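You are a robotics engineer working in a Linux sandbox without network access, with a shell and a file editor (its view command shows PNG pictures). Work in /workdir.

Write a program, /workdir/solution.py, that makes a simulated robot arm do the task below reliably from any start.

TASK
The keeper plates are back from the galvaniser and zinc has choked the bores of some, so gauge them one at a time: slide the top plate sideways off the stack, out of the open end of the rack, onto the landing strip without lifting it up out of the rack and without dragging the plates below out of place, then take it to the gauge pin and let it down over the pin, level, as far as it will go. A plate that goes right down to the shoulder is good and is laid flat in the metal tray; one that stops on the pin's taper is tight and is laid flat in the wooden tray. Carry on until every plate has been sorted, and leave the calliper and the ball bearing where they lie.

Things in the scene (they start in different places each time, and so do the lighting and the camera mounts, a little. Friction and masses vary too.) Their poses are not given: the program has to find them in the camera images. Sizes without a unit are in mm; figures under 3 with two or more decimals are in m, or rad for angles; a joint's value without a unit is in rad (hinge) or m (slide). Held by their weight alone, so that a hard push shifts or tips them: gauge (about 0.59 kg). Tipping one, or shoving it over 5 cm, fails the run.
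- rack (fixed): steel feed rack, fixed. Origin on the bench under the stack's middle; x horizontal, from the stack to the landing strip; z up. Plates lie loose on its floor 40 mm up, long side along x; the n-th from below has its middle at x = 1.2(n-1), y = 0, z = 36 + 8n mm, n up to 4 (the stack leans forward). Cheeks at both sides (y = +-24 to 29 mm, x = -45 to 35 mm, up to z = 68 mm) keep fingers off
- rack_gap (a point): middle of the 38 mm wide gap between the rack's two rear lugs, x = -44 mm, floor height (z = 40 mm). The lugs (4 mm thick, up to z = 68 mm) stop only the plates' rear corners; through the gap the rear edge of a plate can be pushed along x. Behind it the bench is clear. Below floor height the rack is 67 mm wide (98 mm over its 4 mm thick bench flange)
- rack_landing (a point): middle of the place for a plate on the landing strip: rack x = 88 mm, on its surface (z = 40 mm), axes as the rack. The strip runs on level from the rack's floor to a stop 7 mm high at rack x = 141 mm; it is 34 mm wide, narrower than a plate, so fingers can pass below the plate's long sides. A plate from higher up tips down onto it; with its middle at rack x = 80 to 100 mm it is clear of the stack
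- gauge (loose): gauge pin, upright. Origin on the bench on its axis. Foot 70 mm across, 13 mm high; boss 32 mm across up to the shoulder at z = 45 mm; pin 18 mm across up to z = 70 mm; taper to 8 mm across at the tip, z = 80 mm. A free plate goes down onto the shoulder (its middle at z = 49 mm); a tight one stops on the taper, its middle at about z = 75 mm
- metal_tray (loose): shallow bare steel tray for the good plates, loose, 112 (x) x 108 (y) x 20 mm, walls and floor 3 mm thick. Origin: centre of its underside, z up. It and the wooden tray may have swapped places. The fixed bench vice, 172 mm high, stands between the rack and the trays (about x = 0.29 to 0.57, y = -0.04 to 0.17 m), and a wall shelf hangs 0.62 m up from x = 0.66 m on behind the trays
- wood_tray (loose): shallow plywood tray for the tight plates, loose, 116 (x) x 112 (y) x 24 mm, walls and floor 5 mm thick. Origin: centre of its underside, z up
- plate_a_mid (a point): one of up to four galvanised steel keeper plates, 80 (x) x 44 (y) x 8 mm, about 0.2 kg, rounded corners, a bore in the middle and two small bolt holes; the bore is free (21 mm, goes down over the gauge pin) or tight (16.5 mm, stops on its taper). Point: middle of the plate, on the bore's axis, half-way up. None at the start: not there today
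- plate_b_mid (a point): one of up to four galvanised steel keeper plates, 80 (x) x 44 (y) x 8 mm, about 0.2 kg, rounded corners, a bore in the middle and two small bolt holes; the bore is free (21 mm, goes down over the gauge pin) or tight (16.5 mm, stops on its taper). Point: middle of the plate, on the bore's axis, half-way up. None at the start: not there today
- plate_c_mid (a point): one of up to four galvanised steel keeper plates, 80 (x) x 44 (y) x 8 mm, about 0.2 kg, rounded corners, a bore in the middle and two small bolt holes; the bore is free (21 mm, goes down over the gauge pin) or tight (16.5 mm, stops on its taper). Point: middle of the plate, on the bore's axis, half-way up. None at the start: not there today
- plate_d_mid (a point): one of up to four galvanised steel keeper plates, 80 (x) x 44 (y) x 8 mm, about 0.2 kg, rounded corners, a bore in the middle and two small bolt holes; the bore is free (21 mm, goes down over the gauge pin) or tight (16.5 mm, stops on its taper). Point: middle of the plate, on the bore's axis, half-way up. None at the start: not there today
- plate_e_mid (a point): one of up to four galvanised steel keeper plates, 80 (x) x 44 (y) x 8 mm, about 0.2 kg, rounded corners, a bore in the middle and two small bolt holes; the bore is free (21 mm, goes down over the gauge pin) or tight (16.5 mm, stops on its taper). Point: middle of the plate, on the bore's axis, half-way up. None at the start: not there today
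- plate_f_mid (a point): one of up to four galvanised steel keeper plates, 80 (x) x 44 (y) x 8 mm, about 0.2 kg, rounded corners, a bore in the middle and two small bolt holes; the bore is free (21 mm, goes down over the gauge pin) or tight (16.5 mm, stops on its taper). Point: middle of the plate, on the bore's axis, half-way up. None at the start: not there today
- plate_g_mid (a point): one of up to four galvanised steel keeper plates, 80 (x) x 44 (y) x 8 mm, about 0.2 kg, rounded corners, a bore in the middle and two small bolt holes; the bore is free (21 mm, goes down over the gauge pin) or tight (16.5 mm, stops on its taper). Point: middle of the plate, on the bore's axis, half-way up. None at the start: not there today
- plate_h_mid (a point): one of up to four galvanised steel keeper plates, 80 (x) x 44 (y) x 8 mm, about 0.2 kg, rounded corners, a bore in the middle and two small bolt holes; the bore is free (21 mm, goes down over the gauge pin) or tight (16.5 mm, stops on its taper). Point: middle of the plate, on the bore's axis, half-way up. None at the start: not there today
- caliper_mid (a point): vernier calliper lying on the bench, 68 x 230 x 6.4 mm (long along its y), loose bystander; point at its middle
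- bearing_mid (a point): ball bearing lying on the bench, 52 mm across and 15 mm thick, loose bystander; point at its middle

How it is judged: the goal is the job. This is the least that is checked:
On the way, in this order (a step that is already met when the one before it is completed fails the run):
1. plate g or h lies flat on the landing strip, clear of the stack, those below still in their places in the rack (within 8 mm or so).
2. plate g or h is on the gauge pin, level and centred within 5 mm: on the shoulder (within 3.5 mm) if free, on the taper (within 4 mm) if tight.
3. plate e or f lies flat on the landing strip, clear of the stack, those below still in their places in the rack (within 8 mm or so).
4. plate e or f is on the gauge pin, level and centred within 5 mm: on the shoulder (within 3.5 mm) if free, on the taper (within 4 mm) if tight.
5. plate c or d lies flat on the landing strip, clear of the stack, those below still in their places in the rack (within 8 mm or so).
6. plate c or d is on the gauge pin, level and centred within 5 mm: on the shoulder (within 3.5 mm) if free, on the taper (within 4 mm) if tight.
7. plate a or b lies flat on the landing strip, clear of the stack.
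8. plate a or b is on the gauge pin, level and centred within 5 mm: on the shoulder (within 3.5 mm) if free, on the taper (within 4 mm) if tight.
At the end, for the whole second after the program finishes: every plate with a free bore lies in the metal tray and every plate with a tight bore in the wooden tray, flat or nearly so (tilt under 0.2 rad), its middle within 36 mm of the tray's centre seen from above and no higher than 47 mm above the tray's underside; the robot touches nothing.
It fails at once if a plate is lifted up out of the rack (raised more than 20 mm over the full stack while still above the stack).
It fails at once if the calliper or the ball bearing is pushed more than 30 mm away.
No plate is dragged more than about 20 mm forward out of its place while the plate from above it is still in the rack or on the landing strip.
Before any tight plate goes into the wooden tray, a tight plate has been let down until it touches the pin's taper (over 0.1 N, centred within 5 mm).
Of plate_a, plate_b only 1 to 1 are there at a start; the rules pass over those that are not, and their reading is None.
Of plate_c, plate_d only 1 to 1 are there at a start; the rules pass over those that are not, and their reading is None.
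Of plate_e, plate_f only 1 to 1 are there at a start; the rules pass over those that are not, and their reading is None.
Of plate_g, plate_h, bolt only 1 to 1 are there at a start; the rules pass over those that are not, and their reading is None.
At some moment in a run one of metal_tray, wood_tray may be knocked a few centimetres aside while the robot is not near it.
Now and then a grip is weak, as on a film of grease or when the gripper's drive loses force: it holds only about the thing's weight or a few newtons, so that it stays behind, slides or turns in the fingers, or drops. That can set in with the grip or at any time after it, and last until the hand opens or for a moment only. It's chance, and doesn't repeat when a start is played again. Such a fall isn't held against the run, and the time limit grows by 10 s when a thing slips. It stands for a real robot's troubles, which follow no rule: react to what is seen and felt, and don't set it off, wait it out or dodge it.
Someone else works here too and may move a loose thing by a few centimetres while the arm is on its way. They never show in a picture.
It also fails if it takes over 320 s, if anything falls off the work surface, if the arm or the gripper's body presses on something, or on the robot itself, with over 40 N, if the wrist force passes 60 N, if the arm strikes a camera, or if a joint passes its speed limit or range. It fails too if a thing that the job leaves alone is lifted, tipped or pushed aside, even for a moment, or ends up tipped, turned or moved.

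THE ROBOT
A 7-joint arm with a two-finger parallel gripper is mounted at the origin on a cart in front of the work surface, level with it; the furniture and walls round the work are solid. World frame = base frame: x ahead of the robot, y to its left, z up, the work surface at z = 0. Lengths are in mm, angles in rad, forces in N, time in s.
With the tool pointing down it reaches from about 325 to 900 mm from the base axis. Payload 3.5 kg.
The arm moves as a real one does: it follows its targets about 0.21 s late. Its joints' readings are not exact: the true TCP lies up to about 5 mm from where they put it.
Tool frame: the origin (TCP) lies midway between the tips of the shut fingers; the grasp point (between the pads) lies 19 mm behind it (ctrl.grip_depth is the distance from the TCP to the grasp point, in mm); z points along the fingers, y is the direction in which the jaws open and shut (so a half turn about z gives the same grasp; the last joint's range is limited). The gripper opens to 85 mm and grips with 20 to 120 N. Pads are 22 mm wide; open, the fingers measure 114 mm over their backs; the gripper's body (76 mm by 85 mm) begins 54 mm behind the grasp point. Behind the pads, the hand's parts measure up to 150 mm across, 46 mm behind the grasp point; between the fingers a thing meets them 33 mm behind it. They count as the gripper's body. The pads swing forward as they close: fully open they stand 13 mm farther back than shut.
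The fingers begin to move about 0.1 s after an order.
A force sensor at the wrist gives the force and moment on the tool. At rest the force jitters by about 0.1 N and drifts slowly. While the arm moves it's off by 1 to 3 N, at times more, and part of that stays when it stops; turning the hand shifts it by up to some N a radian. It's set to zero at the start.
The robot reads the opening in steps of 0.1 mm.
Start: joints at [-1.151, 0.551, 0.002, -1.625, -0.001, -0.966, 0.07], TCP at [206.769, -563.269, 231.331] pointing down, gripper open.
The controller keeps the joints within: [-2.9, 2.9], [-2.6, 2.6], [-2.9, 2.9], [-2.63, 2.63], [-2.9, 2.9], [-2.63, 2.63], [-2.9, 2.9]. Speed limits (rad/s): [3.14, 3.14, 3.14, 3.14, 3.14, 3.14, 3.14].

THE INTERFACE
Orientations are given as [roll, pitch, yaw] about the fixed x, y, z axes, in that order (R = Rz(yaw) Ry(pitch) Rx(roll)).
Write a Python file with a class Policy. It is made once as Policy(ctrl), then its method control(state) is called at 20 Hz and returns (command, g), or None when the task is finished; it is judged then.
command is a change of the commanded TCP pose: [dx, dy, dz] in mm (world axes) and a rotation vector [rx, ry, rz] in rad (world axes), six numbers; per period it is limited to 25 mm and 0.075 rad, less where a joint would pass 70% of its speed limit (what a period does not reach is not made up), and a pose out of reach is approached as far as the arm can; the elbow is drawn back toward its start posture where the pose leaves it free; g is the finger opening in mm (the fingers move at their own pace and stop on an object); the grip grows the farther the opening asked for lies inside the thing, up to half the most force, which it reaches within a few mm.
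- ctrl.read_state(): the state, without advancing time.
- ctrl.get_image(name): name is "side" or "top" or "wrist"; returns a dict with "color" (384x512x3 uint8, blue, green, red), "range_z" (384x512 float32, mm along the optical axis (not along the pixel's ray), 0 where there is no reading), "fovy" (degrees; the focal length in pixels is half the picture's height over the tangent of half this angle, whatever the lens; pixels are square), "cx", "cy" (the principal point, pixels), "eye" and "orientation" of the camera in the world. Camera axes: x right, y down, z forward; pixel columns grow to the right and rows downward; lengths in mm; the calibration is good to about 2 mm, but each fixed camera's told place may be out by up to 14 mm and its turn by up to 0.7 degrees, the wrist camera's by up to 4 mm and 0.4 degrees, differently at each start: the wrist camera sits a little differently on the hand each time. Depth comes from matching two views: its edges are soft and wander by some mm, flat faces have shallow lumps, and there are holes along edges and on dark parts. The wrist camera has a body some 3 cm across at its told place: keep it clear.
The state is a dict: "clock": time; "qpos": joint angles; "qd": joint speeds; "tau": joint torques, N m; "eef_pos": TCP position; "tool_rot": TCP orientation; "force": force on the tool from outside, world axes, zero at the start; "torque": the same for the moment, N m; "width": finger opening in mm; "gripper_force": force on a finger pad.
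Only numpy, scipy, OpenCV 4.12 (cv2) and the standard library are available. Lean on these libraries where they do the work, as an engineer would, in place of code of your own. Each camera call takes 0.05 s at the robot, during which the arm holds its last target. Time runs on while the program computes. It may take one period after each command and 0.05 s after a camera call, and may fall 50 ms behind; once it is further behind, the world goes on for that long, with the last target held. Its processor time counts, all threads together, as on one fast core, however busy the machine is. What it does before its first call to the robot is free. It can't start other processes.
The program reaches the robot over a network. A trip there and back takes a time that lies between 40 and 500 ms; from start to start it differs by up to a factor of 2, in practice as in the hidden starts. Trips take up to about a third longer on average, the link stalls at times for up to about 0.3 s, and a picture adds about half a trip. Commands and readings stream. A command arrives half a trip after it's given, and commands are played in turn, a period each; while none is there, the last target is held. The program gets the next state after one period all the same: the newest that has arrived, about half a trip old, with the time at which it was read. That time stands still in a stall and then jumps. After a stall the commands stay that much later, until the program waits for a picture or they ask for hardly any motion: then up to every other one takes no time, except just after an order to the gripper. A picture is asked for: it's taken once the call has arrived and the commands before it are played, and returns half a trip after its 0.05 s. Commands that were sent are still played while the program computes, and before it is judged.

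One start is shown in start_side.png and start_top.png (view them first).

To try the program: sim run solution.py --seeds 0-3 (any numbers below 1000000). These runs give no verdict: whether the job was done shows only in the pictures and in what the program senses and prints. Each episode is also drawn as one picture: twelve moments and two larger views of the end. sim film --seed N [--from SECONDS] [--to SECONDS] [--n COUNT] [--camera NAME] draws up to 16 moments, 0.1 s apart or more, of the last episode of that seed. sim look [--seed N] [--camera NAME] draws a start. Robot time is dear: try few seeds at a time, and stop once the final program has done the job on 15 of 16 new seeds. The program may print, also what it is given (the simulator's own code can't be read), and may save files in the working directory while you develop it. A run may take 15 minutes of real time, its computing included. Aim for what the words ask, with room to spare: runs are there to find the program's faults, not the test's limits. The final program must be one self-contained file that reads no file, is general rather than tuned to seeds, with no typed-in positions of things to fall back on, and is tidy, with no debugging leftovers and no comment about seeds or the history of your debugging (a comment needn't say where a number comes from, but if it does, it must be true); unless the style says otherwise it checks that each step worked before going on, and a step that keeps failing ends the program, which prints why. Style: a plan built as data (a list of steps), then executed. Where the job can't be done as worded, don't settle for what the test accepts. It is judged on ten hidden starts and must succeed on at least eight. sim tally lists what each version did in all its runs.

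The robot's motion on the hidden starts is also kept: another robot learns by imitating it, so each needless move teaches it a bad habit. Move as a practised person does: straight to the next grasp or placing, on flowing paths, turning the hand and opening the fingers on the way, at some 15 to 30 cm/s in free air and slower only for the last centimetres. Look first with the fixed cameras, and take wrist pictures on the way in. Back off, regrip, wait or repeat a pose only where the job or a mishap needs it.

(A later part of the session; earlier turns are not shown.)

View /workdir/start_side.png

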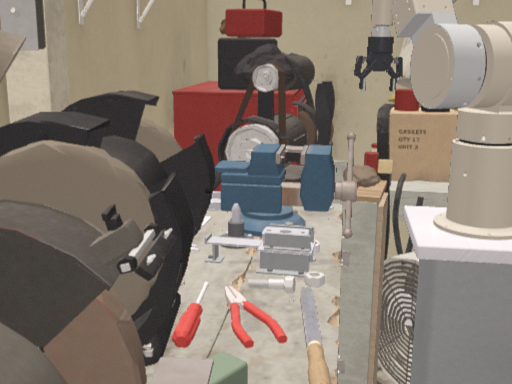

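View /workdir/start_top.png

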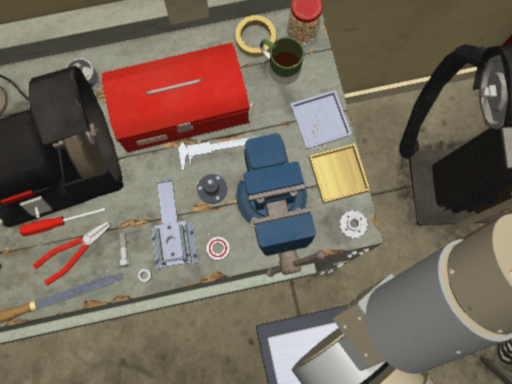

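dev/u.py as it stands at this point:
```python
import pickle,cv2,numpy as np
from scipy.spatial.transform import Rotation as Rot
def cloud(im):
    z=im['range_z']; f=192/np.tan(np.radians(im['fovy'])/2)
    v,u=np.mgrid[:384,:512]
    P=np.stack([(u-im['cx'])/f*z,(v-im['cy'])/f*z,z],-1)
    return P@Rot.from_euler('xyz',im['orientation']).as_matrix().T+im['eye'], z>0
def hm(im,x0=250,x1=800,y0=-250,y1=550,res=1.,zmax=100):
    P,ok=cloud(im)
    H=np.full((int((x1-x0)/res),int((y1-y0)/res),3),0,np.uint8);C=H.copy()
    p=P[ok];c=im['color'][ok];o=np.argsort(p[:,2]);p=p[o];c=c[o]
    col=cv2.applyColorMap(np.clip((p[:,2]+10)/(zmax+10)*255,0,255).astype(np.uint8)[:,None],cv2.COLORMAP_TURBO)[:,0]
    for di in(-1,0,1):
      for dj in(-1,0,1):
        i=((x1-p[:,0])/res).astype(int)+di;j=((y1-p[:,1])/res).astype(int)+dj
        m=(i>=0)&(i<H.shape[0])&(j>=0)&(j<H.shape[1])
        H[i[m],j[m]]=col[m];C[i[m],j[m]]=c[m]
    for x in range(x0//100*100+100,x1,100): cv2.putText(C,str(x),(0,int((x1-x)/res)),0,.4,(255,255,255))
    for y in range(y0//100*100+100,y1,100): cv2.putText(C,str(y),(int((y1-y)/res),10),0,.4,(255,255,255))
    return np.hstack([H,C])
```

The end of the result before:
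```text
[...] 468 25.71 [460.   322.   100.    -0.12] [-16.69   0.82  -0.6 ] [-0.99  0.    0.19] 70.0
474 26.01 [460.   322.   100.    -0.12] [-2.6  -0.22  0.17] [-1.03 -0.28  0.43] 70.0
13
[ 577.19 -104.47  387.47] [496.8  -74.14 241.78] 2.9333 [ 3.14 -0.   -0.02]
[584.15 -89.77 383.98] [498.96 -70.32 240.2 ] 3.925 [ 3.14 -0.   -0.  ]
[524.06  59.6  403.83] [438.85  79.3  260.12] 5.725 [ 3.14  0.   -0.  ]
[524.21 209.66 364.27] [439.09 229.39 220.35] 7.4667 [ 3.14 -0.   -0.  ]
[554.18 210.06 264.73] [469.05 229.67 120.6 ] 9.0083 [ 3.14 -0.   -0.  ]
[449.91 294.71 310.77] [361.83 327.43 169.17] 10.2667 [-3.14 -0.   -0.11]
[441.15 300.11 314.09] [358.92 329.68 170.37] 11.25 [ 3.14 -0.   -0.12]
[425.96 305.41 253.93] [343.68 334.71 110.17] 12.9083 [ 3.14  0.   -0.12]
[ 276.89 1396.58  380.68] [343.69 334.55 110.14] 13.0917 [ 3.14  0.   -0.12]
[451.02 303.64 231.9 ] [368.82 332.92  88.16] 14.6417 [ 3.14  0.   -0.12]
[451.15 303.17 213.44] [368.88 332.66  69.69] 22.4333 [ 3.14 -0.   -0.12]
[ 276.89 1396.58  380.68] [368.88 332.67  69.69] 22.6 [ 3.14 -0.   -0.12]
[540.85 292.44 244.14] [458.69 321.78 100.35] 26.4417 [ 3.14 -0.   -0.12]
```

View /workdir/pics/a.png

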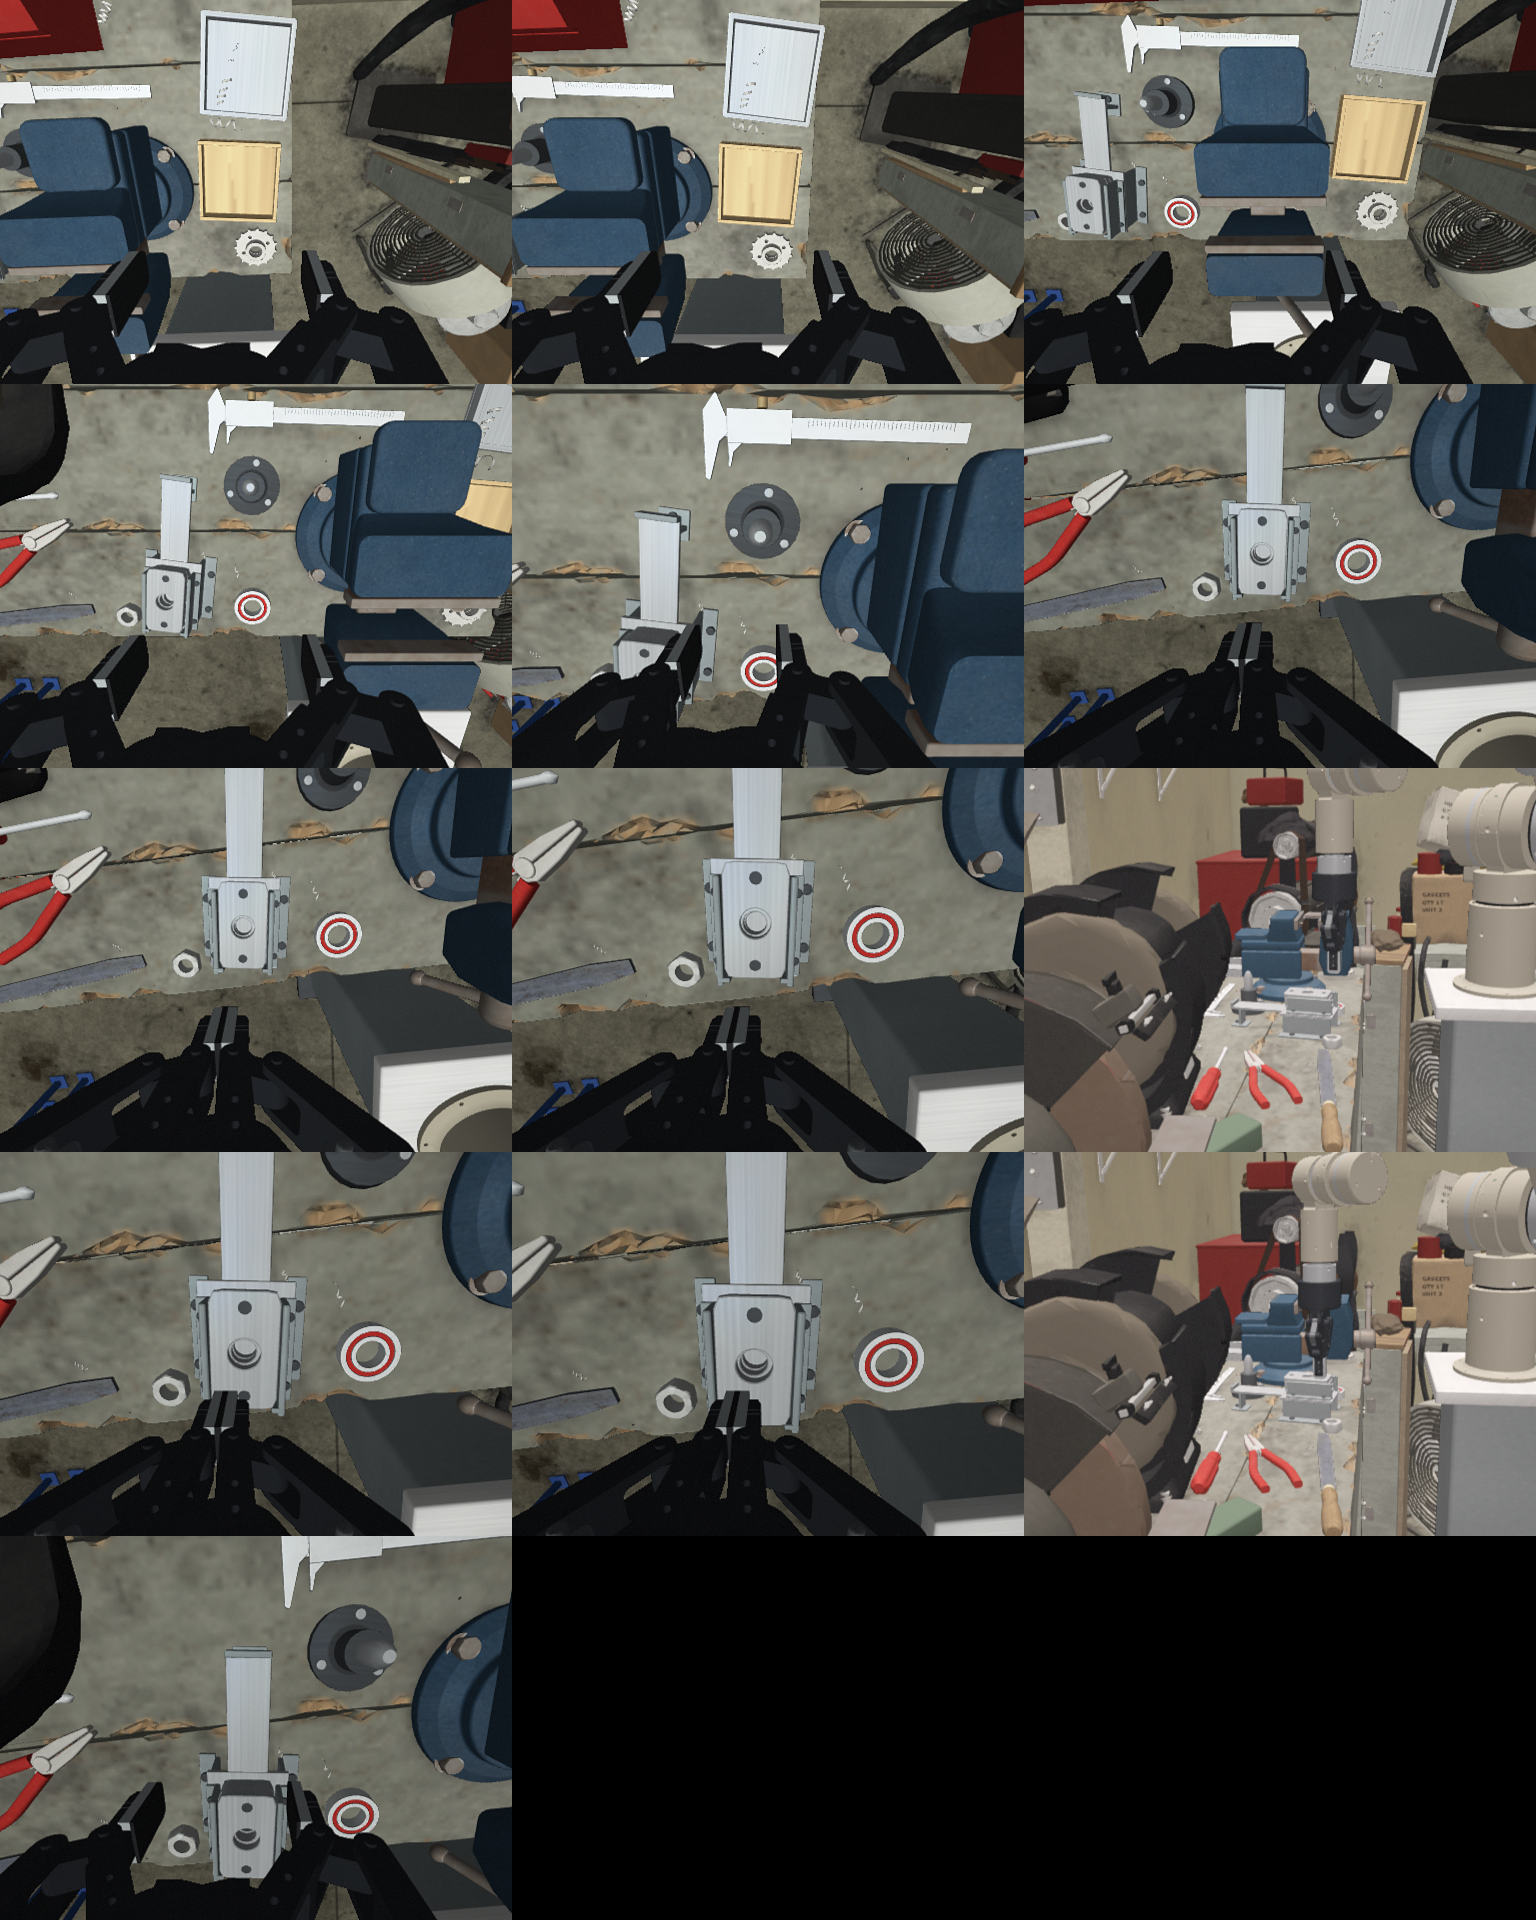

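```bash
cd /workdir; python3 - <<'E'
import sys;sys.path.insert(0,'dev')
from u import *
np.set_printoptions(precision=2,suppress=True,linewidth=200)
log,pics=pickle.load(open('data/e1.pkl','rb'))
def zi(im,a,b):
    P,ok=cloud(im); c=cv2.applyColorMap(np.clip((P[...,2]-a)/(b-a)*255,0,255).astype(np.uint8),cv2.COLORMAP_TURBO); c[~ok]=0; return c
up=lambda a:cv2.resize(a,None,fx=2,fy=2,interpolation=cv2.INTER_CUBIC)
cv2.imwrite('pics/a.png',np.vstack([np.hstack([up(pics[i]['color']),up(zi(pics[i],-10,b))]) for i,b in ((7,130),(12,130),(1,50))]))
for i in range(12):
    d=pickle.load(open(f'data/s{i}.pkl','rb'));print(d['st']['eef_pos'],d['st']['tool_rot']*1000)
P=np.vstack([cloud(p)[0][cloud(p)[1]&(p['range_z']>200)] for p in pics[1:4]])
for x in range(260,680,30):
    m=(abs(P[:,0]-x)<15)&(P[:,1]>-100)&(P[:,1]<200)
    r=[]
    for z in (30,60,90,120,150):
        q=P[m&(P[:,2]>z)&(P[:,2]<225)]; r.append(np.percentile(q[:,1],[.5,99.5]).round() if len(q)>20 else None)
    print(x,r,P[m&(P[:,2]<225),2].max())
P,ok=cloud(d['top']);m=ok&(P[...,0]>650)&(P[...,0]<750)&(abs(P[...,1]-250)<100);print('toolbox',np.percentile(P[m][:,2],[10,50,99]))
m=ok&(P[...,0]>500)&(P[...,0]<750)&(abs(P[...,1]-470)<60);print('grinder',np.percentile(P[m][:,2],[10,50,99]))
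for i in (1,4,7,9,12):
    P,ok=cloud(pics[i]);q=P[ok&(abs(P[...,2])<8)];A=np.c_[q[:,:2]-q[:,:2].mean(0),np.ones(len(q))];c=np.linalg.lstsq(A,q[:,2],rcond=None)[0];print(c*[1000,1000,1],np.std(A@c-q[:,2]))
print(log[300][0]['tool_rot']*1000,log[300][0]['qpos'],log[65][0]['qpos'])
E
```

View /workdir/pics/a.png

```text
[ 207.89 -562.92  231.11] [-3139.83     0.07 -1218.41]
[ 207.89 -562.92  231.1 ] [-3139.83     0.07 -1218.4 ]
[ 207.89 -562.92  231.1 ] [-3139.83     0.06 -1218.4 ]
[ 207.89 -562.92  231.1 ] [-3139.83     0.06 -1218.41]
[ 207.89 -562.92  231.11] [-3139.83     0.06 -1218.4 ]
[ 207.89 -562.92  231.1 ] [-3139.83     0.07 -1218.4 ]
[ 207.88 -562.92  231.11] [-3139.84     0.06 -1218.4 ]
[ 207.88 -562.92  231.1 ] [-3139.83     0.07 -1218.41]
[ 207.89 -562.92  231.11] [-3139.83     0.06 -1218.41]
[ 207.89 -562.92  231.1 ] [-3139.83     0.07 -1218.4 ]
[ 207.89 -562.92  231.11] [-3139.83     0.05 -1218.39]
[ 207.89 -562.92  231.1 ] [-3139.83     0.07 -1218.4 ]
260 [array([-44., 135.]), array([-44., 135.]), array([-14., 135.]), array([-16., 137.]), array([-18., 119.])] 179.8929596845659
290 [array([-17., 103.]), array([-13., 103.]), array([-13., 103.]), array([-13., 100.]), array([ 5., 48.])] 223.1157489023258
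320 [array([-43., 153.]), array([ -7., 146.]), array([ -5., 146.]), array([  3., 146.]), array([  6., 136.])] 221.5927156789401
350 [array([  1., 138.]), array([ 11., 136.]), array([ 12., 135.]), array([ 13., 135.]), array([ 16., 133.])] 221.58444329089306
380 [array([ 16., 136.]), array([ 17., 136.]), array([ 17., 136.]), array([ 17., 136.]), array([ 17., 136.])] 224.90345266125857
410 [array([-22., 181.]), array([-24., 167.]), array([-19., 167.]), array([  6., 167.]), array([  9., 163.])] 224.97033775871003
440 [array([ 16., 136.]), array([ 16., 137.]), array([ 16., 137.]), array([ 16., 137.]), array([ 17., 136.])] 215.5404912726222
470 [array([ 17., 136.]), array([ 17., 136.]), array([ 17., 136.]), array([ 17., 136.]), array([ 17., 136.])] 212.8717000475343
500 [array([ 21., 132.]), array([ 21., 131.]), array([ 21., 131.]), array([ 21., 131.]), array([ 20., 133.])] 173.3940656139466
530 [array([ 29., 124.]), array([ 31., 121.]), array([ 32., 121.]), array([ 34., 118.]), None] 136.80419399459277
560 [array([ 27., 129.]), array([ 32., 121.]), array([ 32., 120.]), array([ 36., 116.]), None] 136.6096310553951
590 [array([-30., 102.]), None, None, None, None] 96.88331894609013
620 [None, None, None, None, None] 22.113163303443173
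650 [array([ 87., 192.]), array([ 87., 172.]), array([ 86., 145.]), array([ 87., 124.]), None] 124.72905436575064
toolbox [124.61 129.29 144.65]
grinder [ 33.38 233.81 308.34]
[-4.97 -5.32  0.27] 2.70909315177175
[-2.38 -1.84 -0.72] 2.1183518285434744
[-2.4   0.89 -0.54] 1.719526887908488
[-1.32  0.76 -0.6 ] 1.6323944516478144
[ 0.82 -1.19 -0.74] 1.8832335693823496
[3139.84   -0.17 -120.57] [ 0.87  0.66 -0.08 -1.99  0.1  -0.5   0.85] [-0.19  0.35  0.18 -1.93 -0.08 -0.86  0.03]
```

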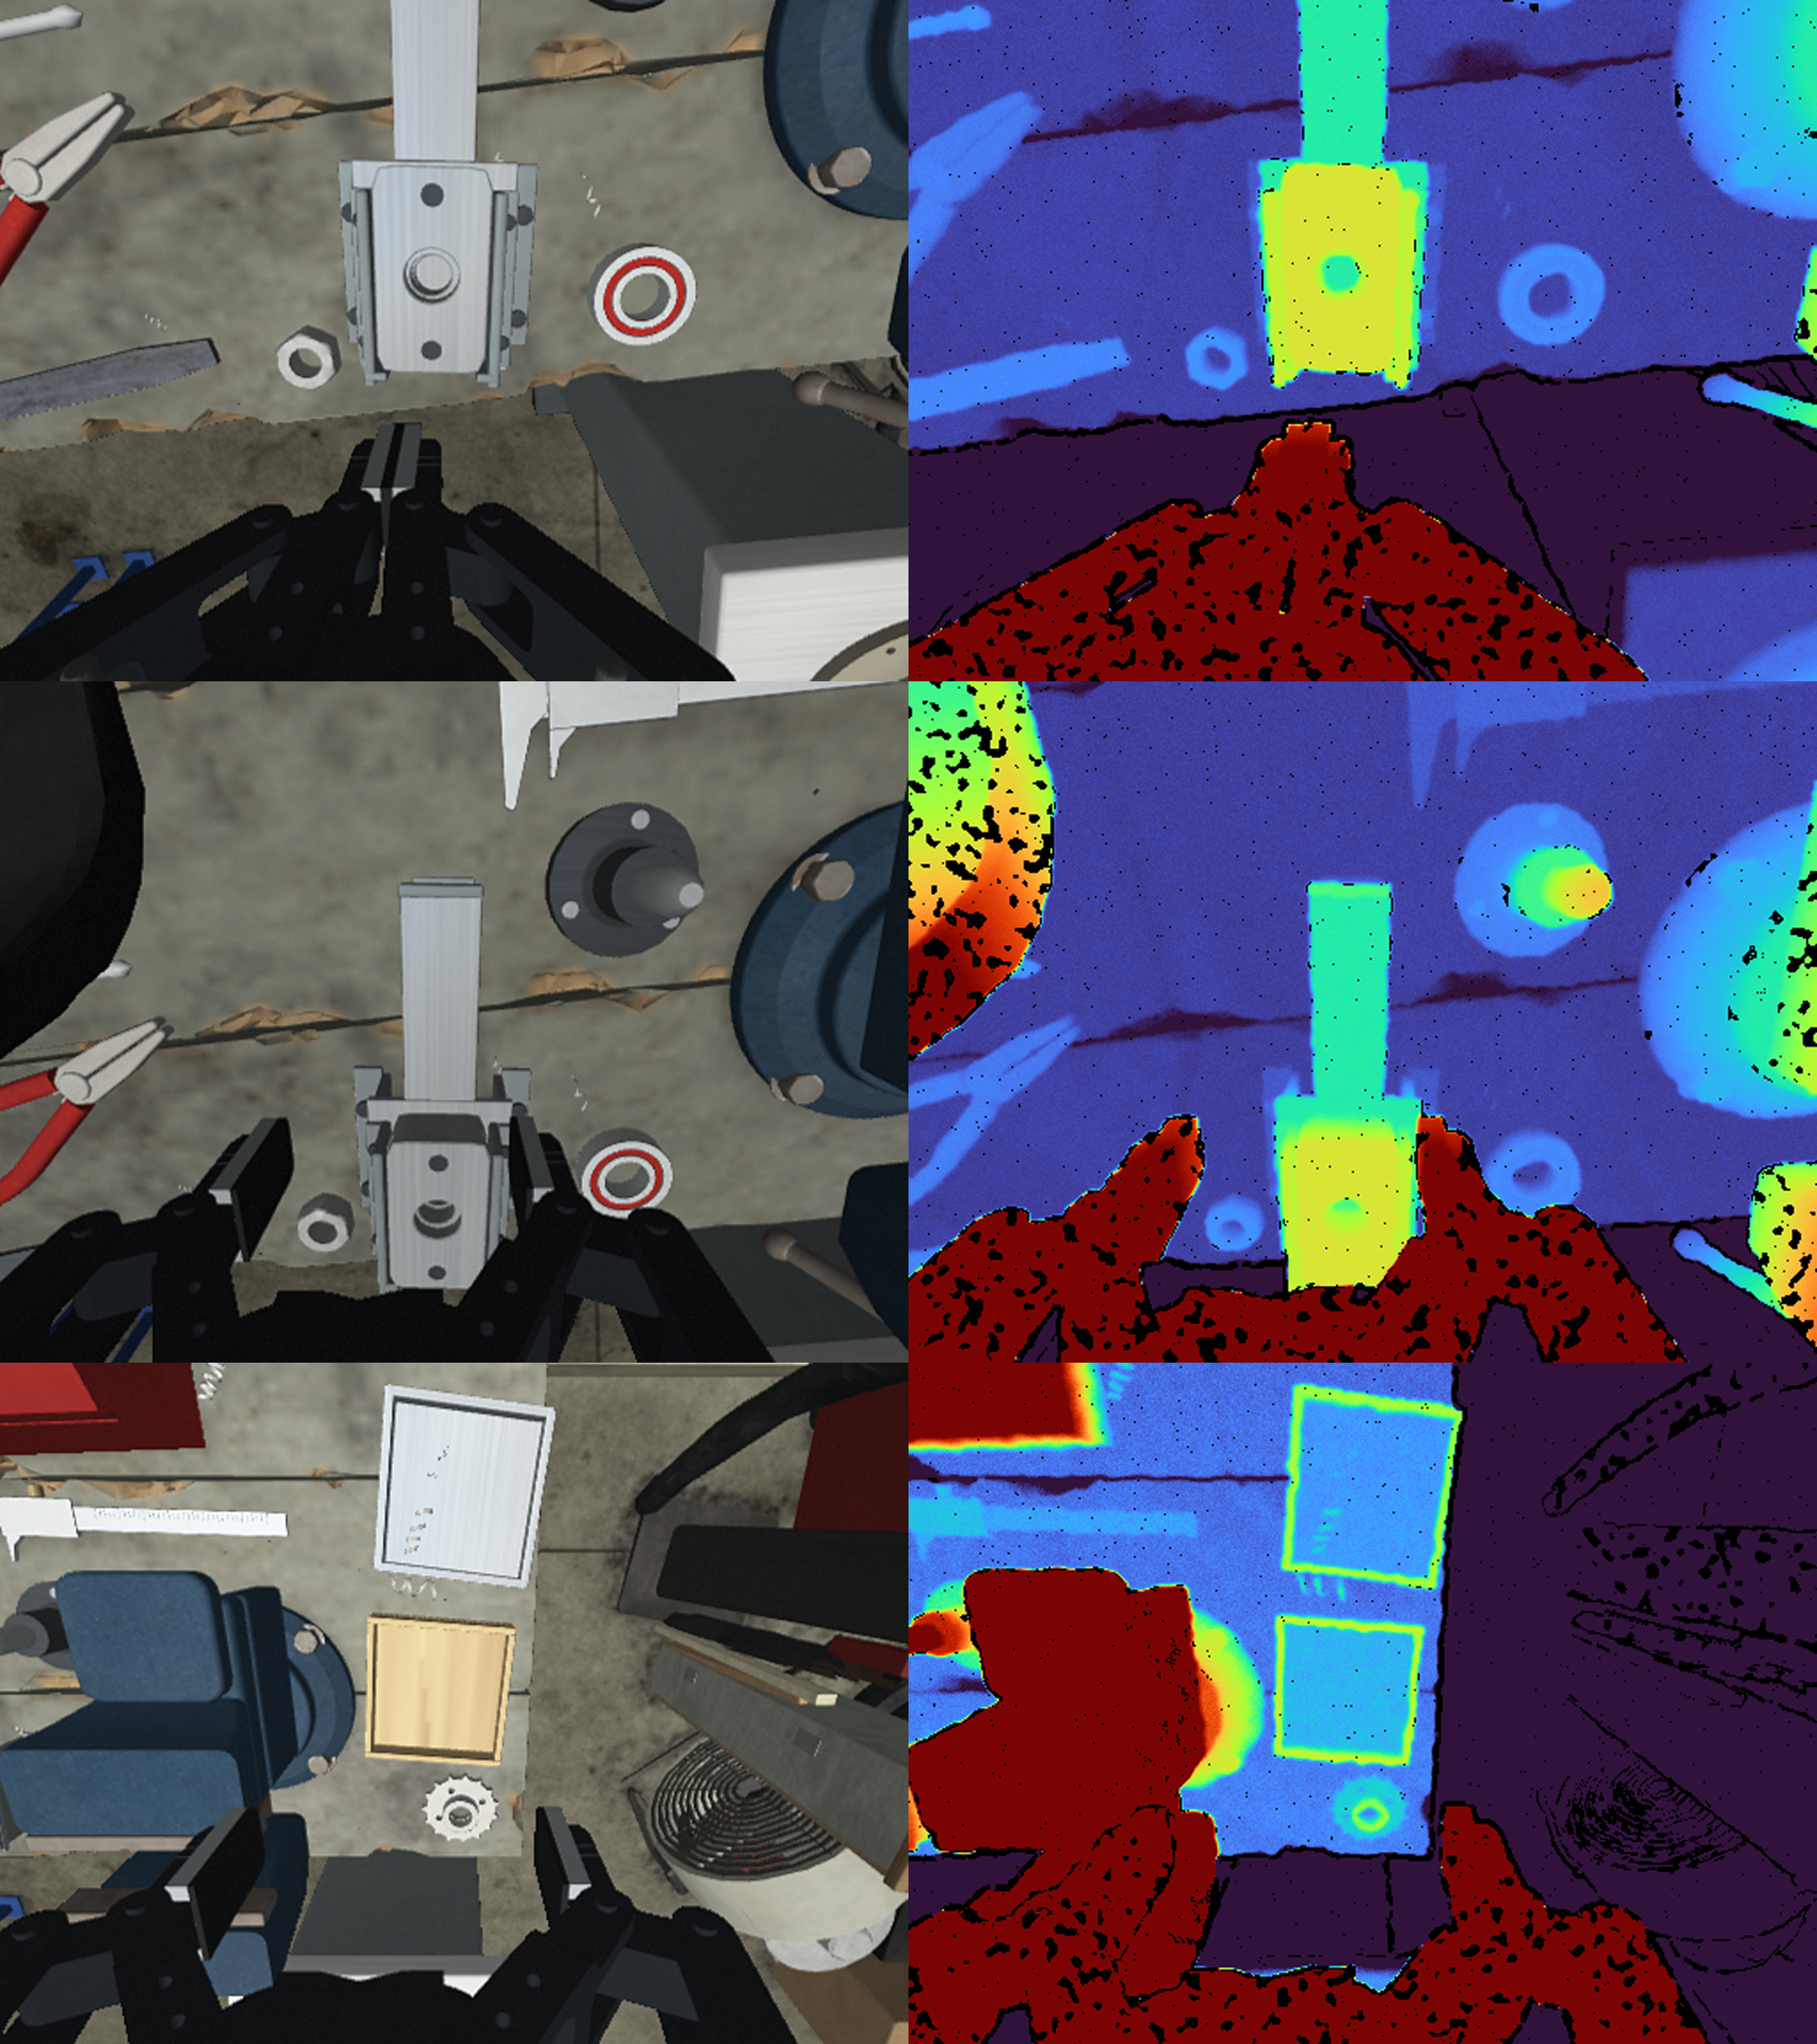

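```bash
cd /workdir; python3 - <<'E'
import sys;sys.path.insert(0,'dev')
from u import *
np.set_printoptions(precision=2,suppress=True,linewidth=200)
log,pics=pickle.load(open('data/e1.pkl','rb'))
g=lambda a:(255*(a/255.)**.55).astype(np.uint8)
up=lambda a,k:cv2.resize(a,None,fx=k,fy=k,interpolation=cv2.INTER_CUBIC)
rows=[up(g(pickle.load(open(f'data/s{i}.pkl','rb'))['wrist']['color'][235:345,70:370]),5) for i in (0,5)]
def rect(im,z,x,y,yaw,n=750,res=.16):
    f=192/np.tan(np.radians(im['fovy'])/2);R=Rot.from_euler('xyz',im['orientation']).as_matrix()
    a,b=(np.mgrid[:n,:n]-n/2)*-res
    P=np.stack([x+a*np.cos(yaw)-b*np.sin(yaw),y+a*np.sin(yaw)+b*np.cos(yaw),z+0*a],-1);Q=(P-im['eye'])@R
    return cv2.remap(im['color'],(Q[...,0]/Q[...,2]*f+im['cx']).astype('f'),(Q[...,1]/Q[...,2]*f+im['cy']).astype('f'),cv2.INTER_CUBIC)
rows.append(np.hstack([rect(pics[7],71.5,395,333,-.14),up(g(pics[7]['color'][220:345,160:285]),6)]))
cv2.imwrite('pics/a.png',np.vstack(rows))
# pose sync test: the same patch from a moving and a resting picture
for a,b,z,x,y in((0,1,5,470,-70),(5,6,71.5,395,333),(6,7,71.5,395,333),(7,9,71.5,415,333),(7,12,71.5,415,333),(2,3,13,525,222),(3,4,13,525,222),(4,12,13,525,222)):
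    A,B=[cv2.cvtColor(rect(pics[i],z,x,y,0,400,.25 if z<70 else .1),cv2.COLOR_BGR2GRAY).astype('f') for i in(a,b)]
    print(a,b,np.array(cv2.phaseCorrelate(cv2.GaussianBlur(A,(0,0),2),cv2.GaussianBlur(B,(0,0),2),cv2.createHanningWindow((400,400),cv2.CV_32F))[0])*(.25 if z<70 else .1))
for i in (5,6,7,9,10,12):
    P,ok=cloud(pics[i]);m=ok&(abs(P[...,0]-415)<8)&(abs(P[...,1]-331)<14);print(np.median(P[m][:,2]),P[m][:,2].std())
for i in (6,7,9):
    P,ok=cloud(pics[i]);st=pics[i]['st'];T=Rot.from_euler('xyz',st['tool_rot']).inv().apply(P.reshape(-1,3)-st['eef_pos']).reshape(P.shape)
    print(np.array([np.median(T[v-1:v+2,214:230][ok[v-1:v+2,214:230]],axis=0) for v in range(241,275,4)]).T)
E
```

View /workdir/pics/a.png

```text
0 1 [ 0.02 -0.15]
5 6 [-0.1  -0.14]
6 7 [0.   0.05]
7 9 [0.04 0.01]
7 12 [0.2  0.49]
2 3 [-3.95  0.09]
3 4 [ 0.19 -3.35]
4 12 [-33.81  -0.18]
71.68356474319651 2.5454134709970164
71.78636564615394 2.4651415633722786
71.94627799302786 2.2800406167612284
71.78306173784728 2.238996994979541
71.89757337111624 2.101195815835635
71.2424430954319 17.01365868107463
[[  9.35   9.36   9.26   9.12   9.08   9.2    9.3    9.31   9.35]
 [ -0.29   0.27   0.78   1.26   1.68   2.29   2.59   2.95   3.38]
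 [ -9.77 -14.17 -18.19 -21.8  -25.45 -29.42 -32.74 -35.76 -38.8 ]]
[[  8.66   8.86   9.28   9.38   9.19   9.22   9.24   9.17   9.33]
 [ -1.81  -0.09   0.69   1.18   1.54   1.99   2.3    2.77   3.11]
 [ -8.68 -13.58 -18.3  -22.3  -26.02 -29.39 -32.83 -35.73 -39.27]]
[[  8.82   9.28   9.25   9.06   8.95   9.21   9.07   8.9    9.06]
 [ -0.52  -0.03  -0.14   0.49   1.55   2.14   3.14   2.75   3.2 ]
 [ -9.22 -14.24 -18.32 -21.9  -25.49 -29.45 -32.3  -35.67 -38.77]]
```

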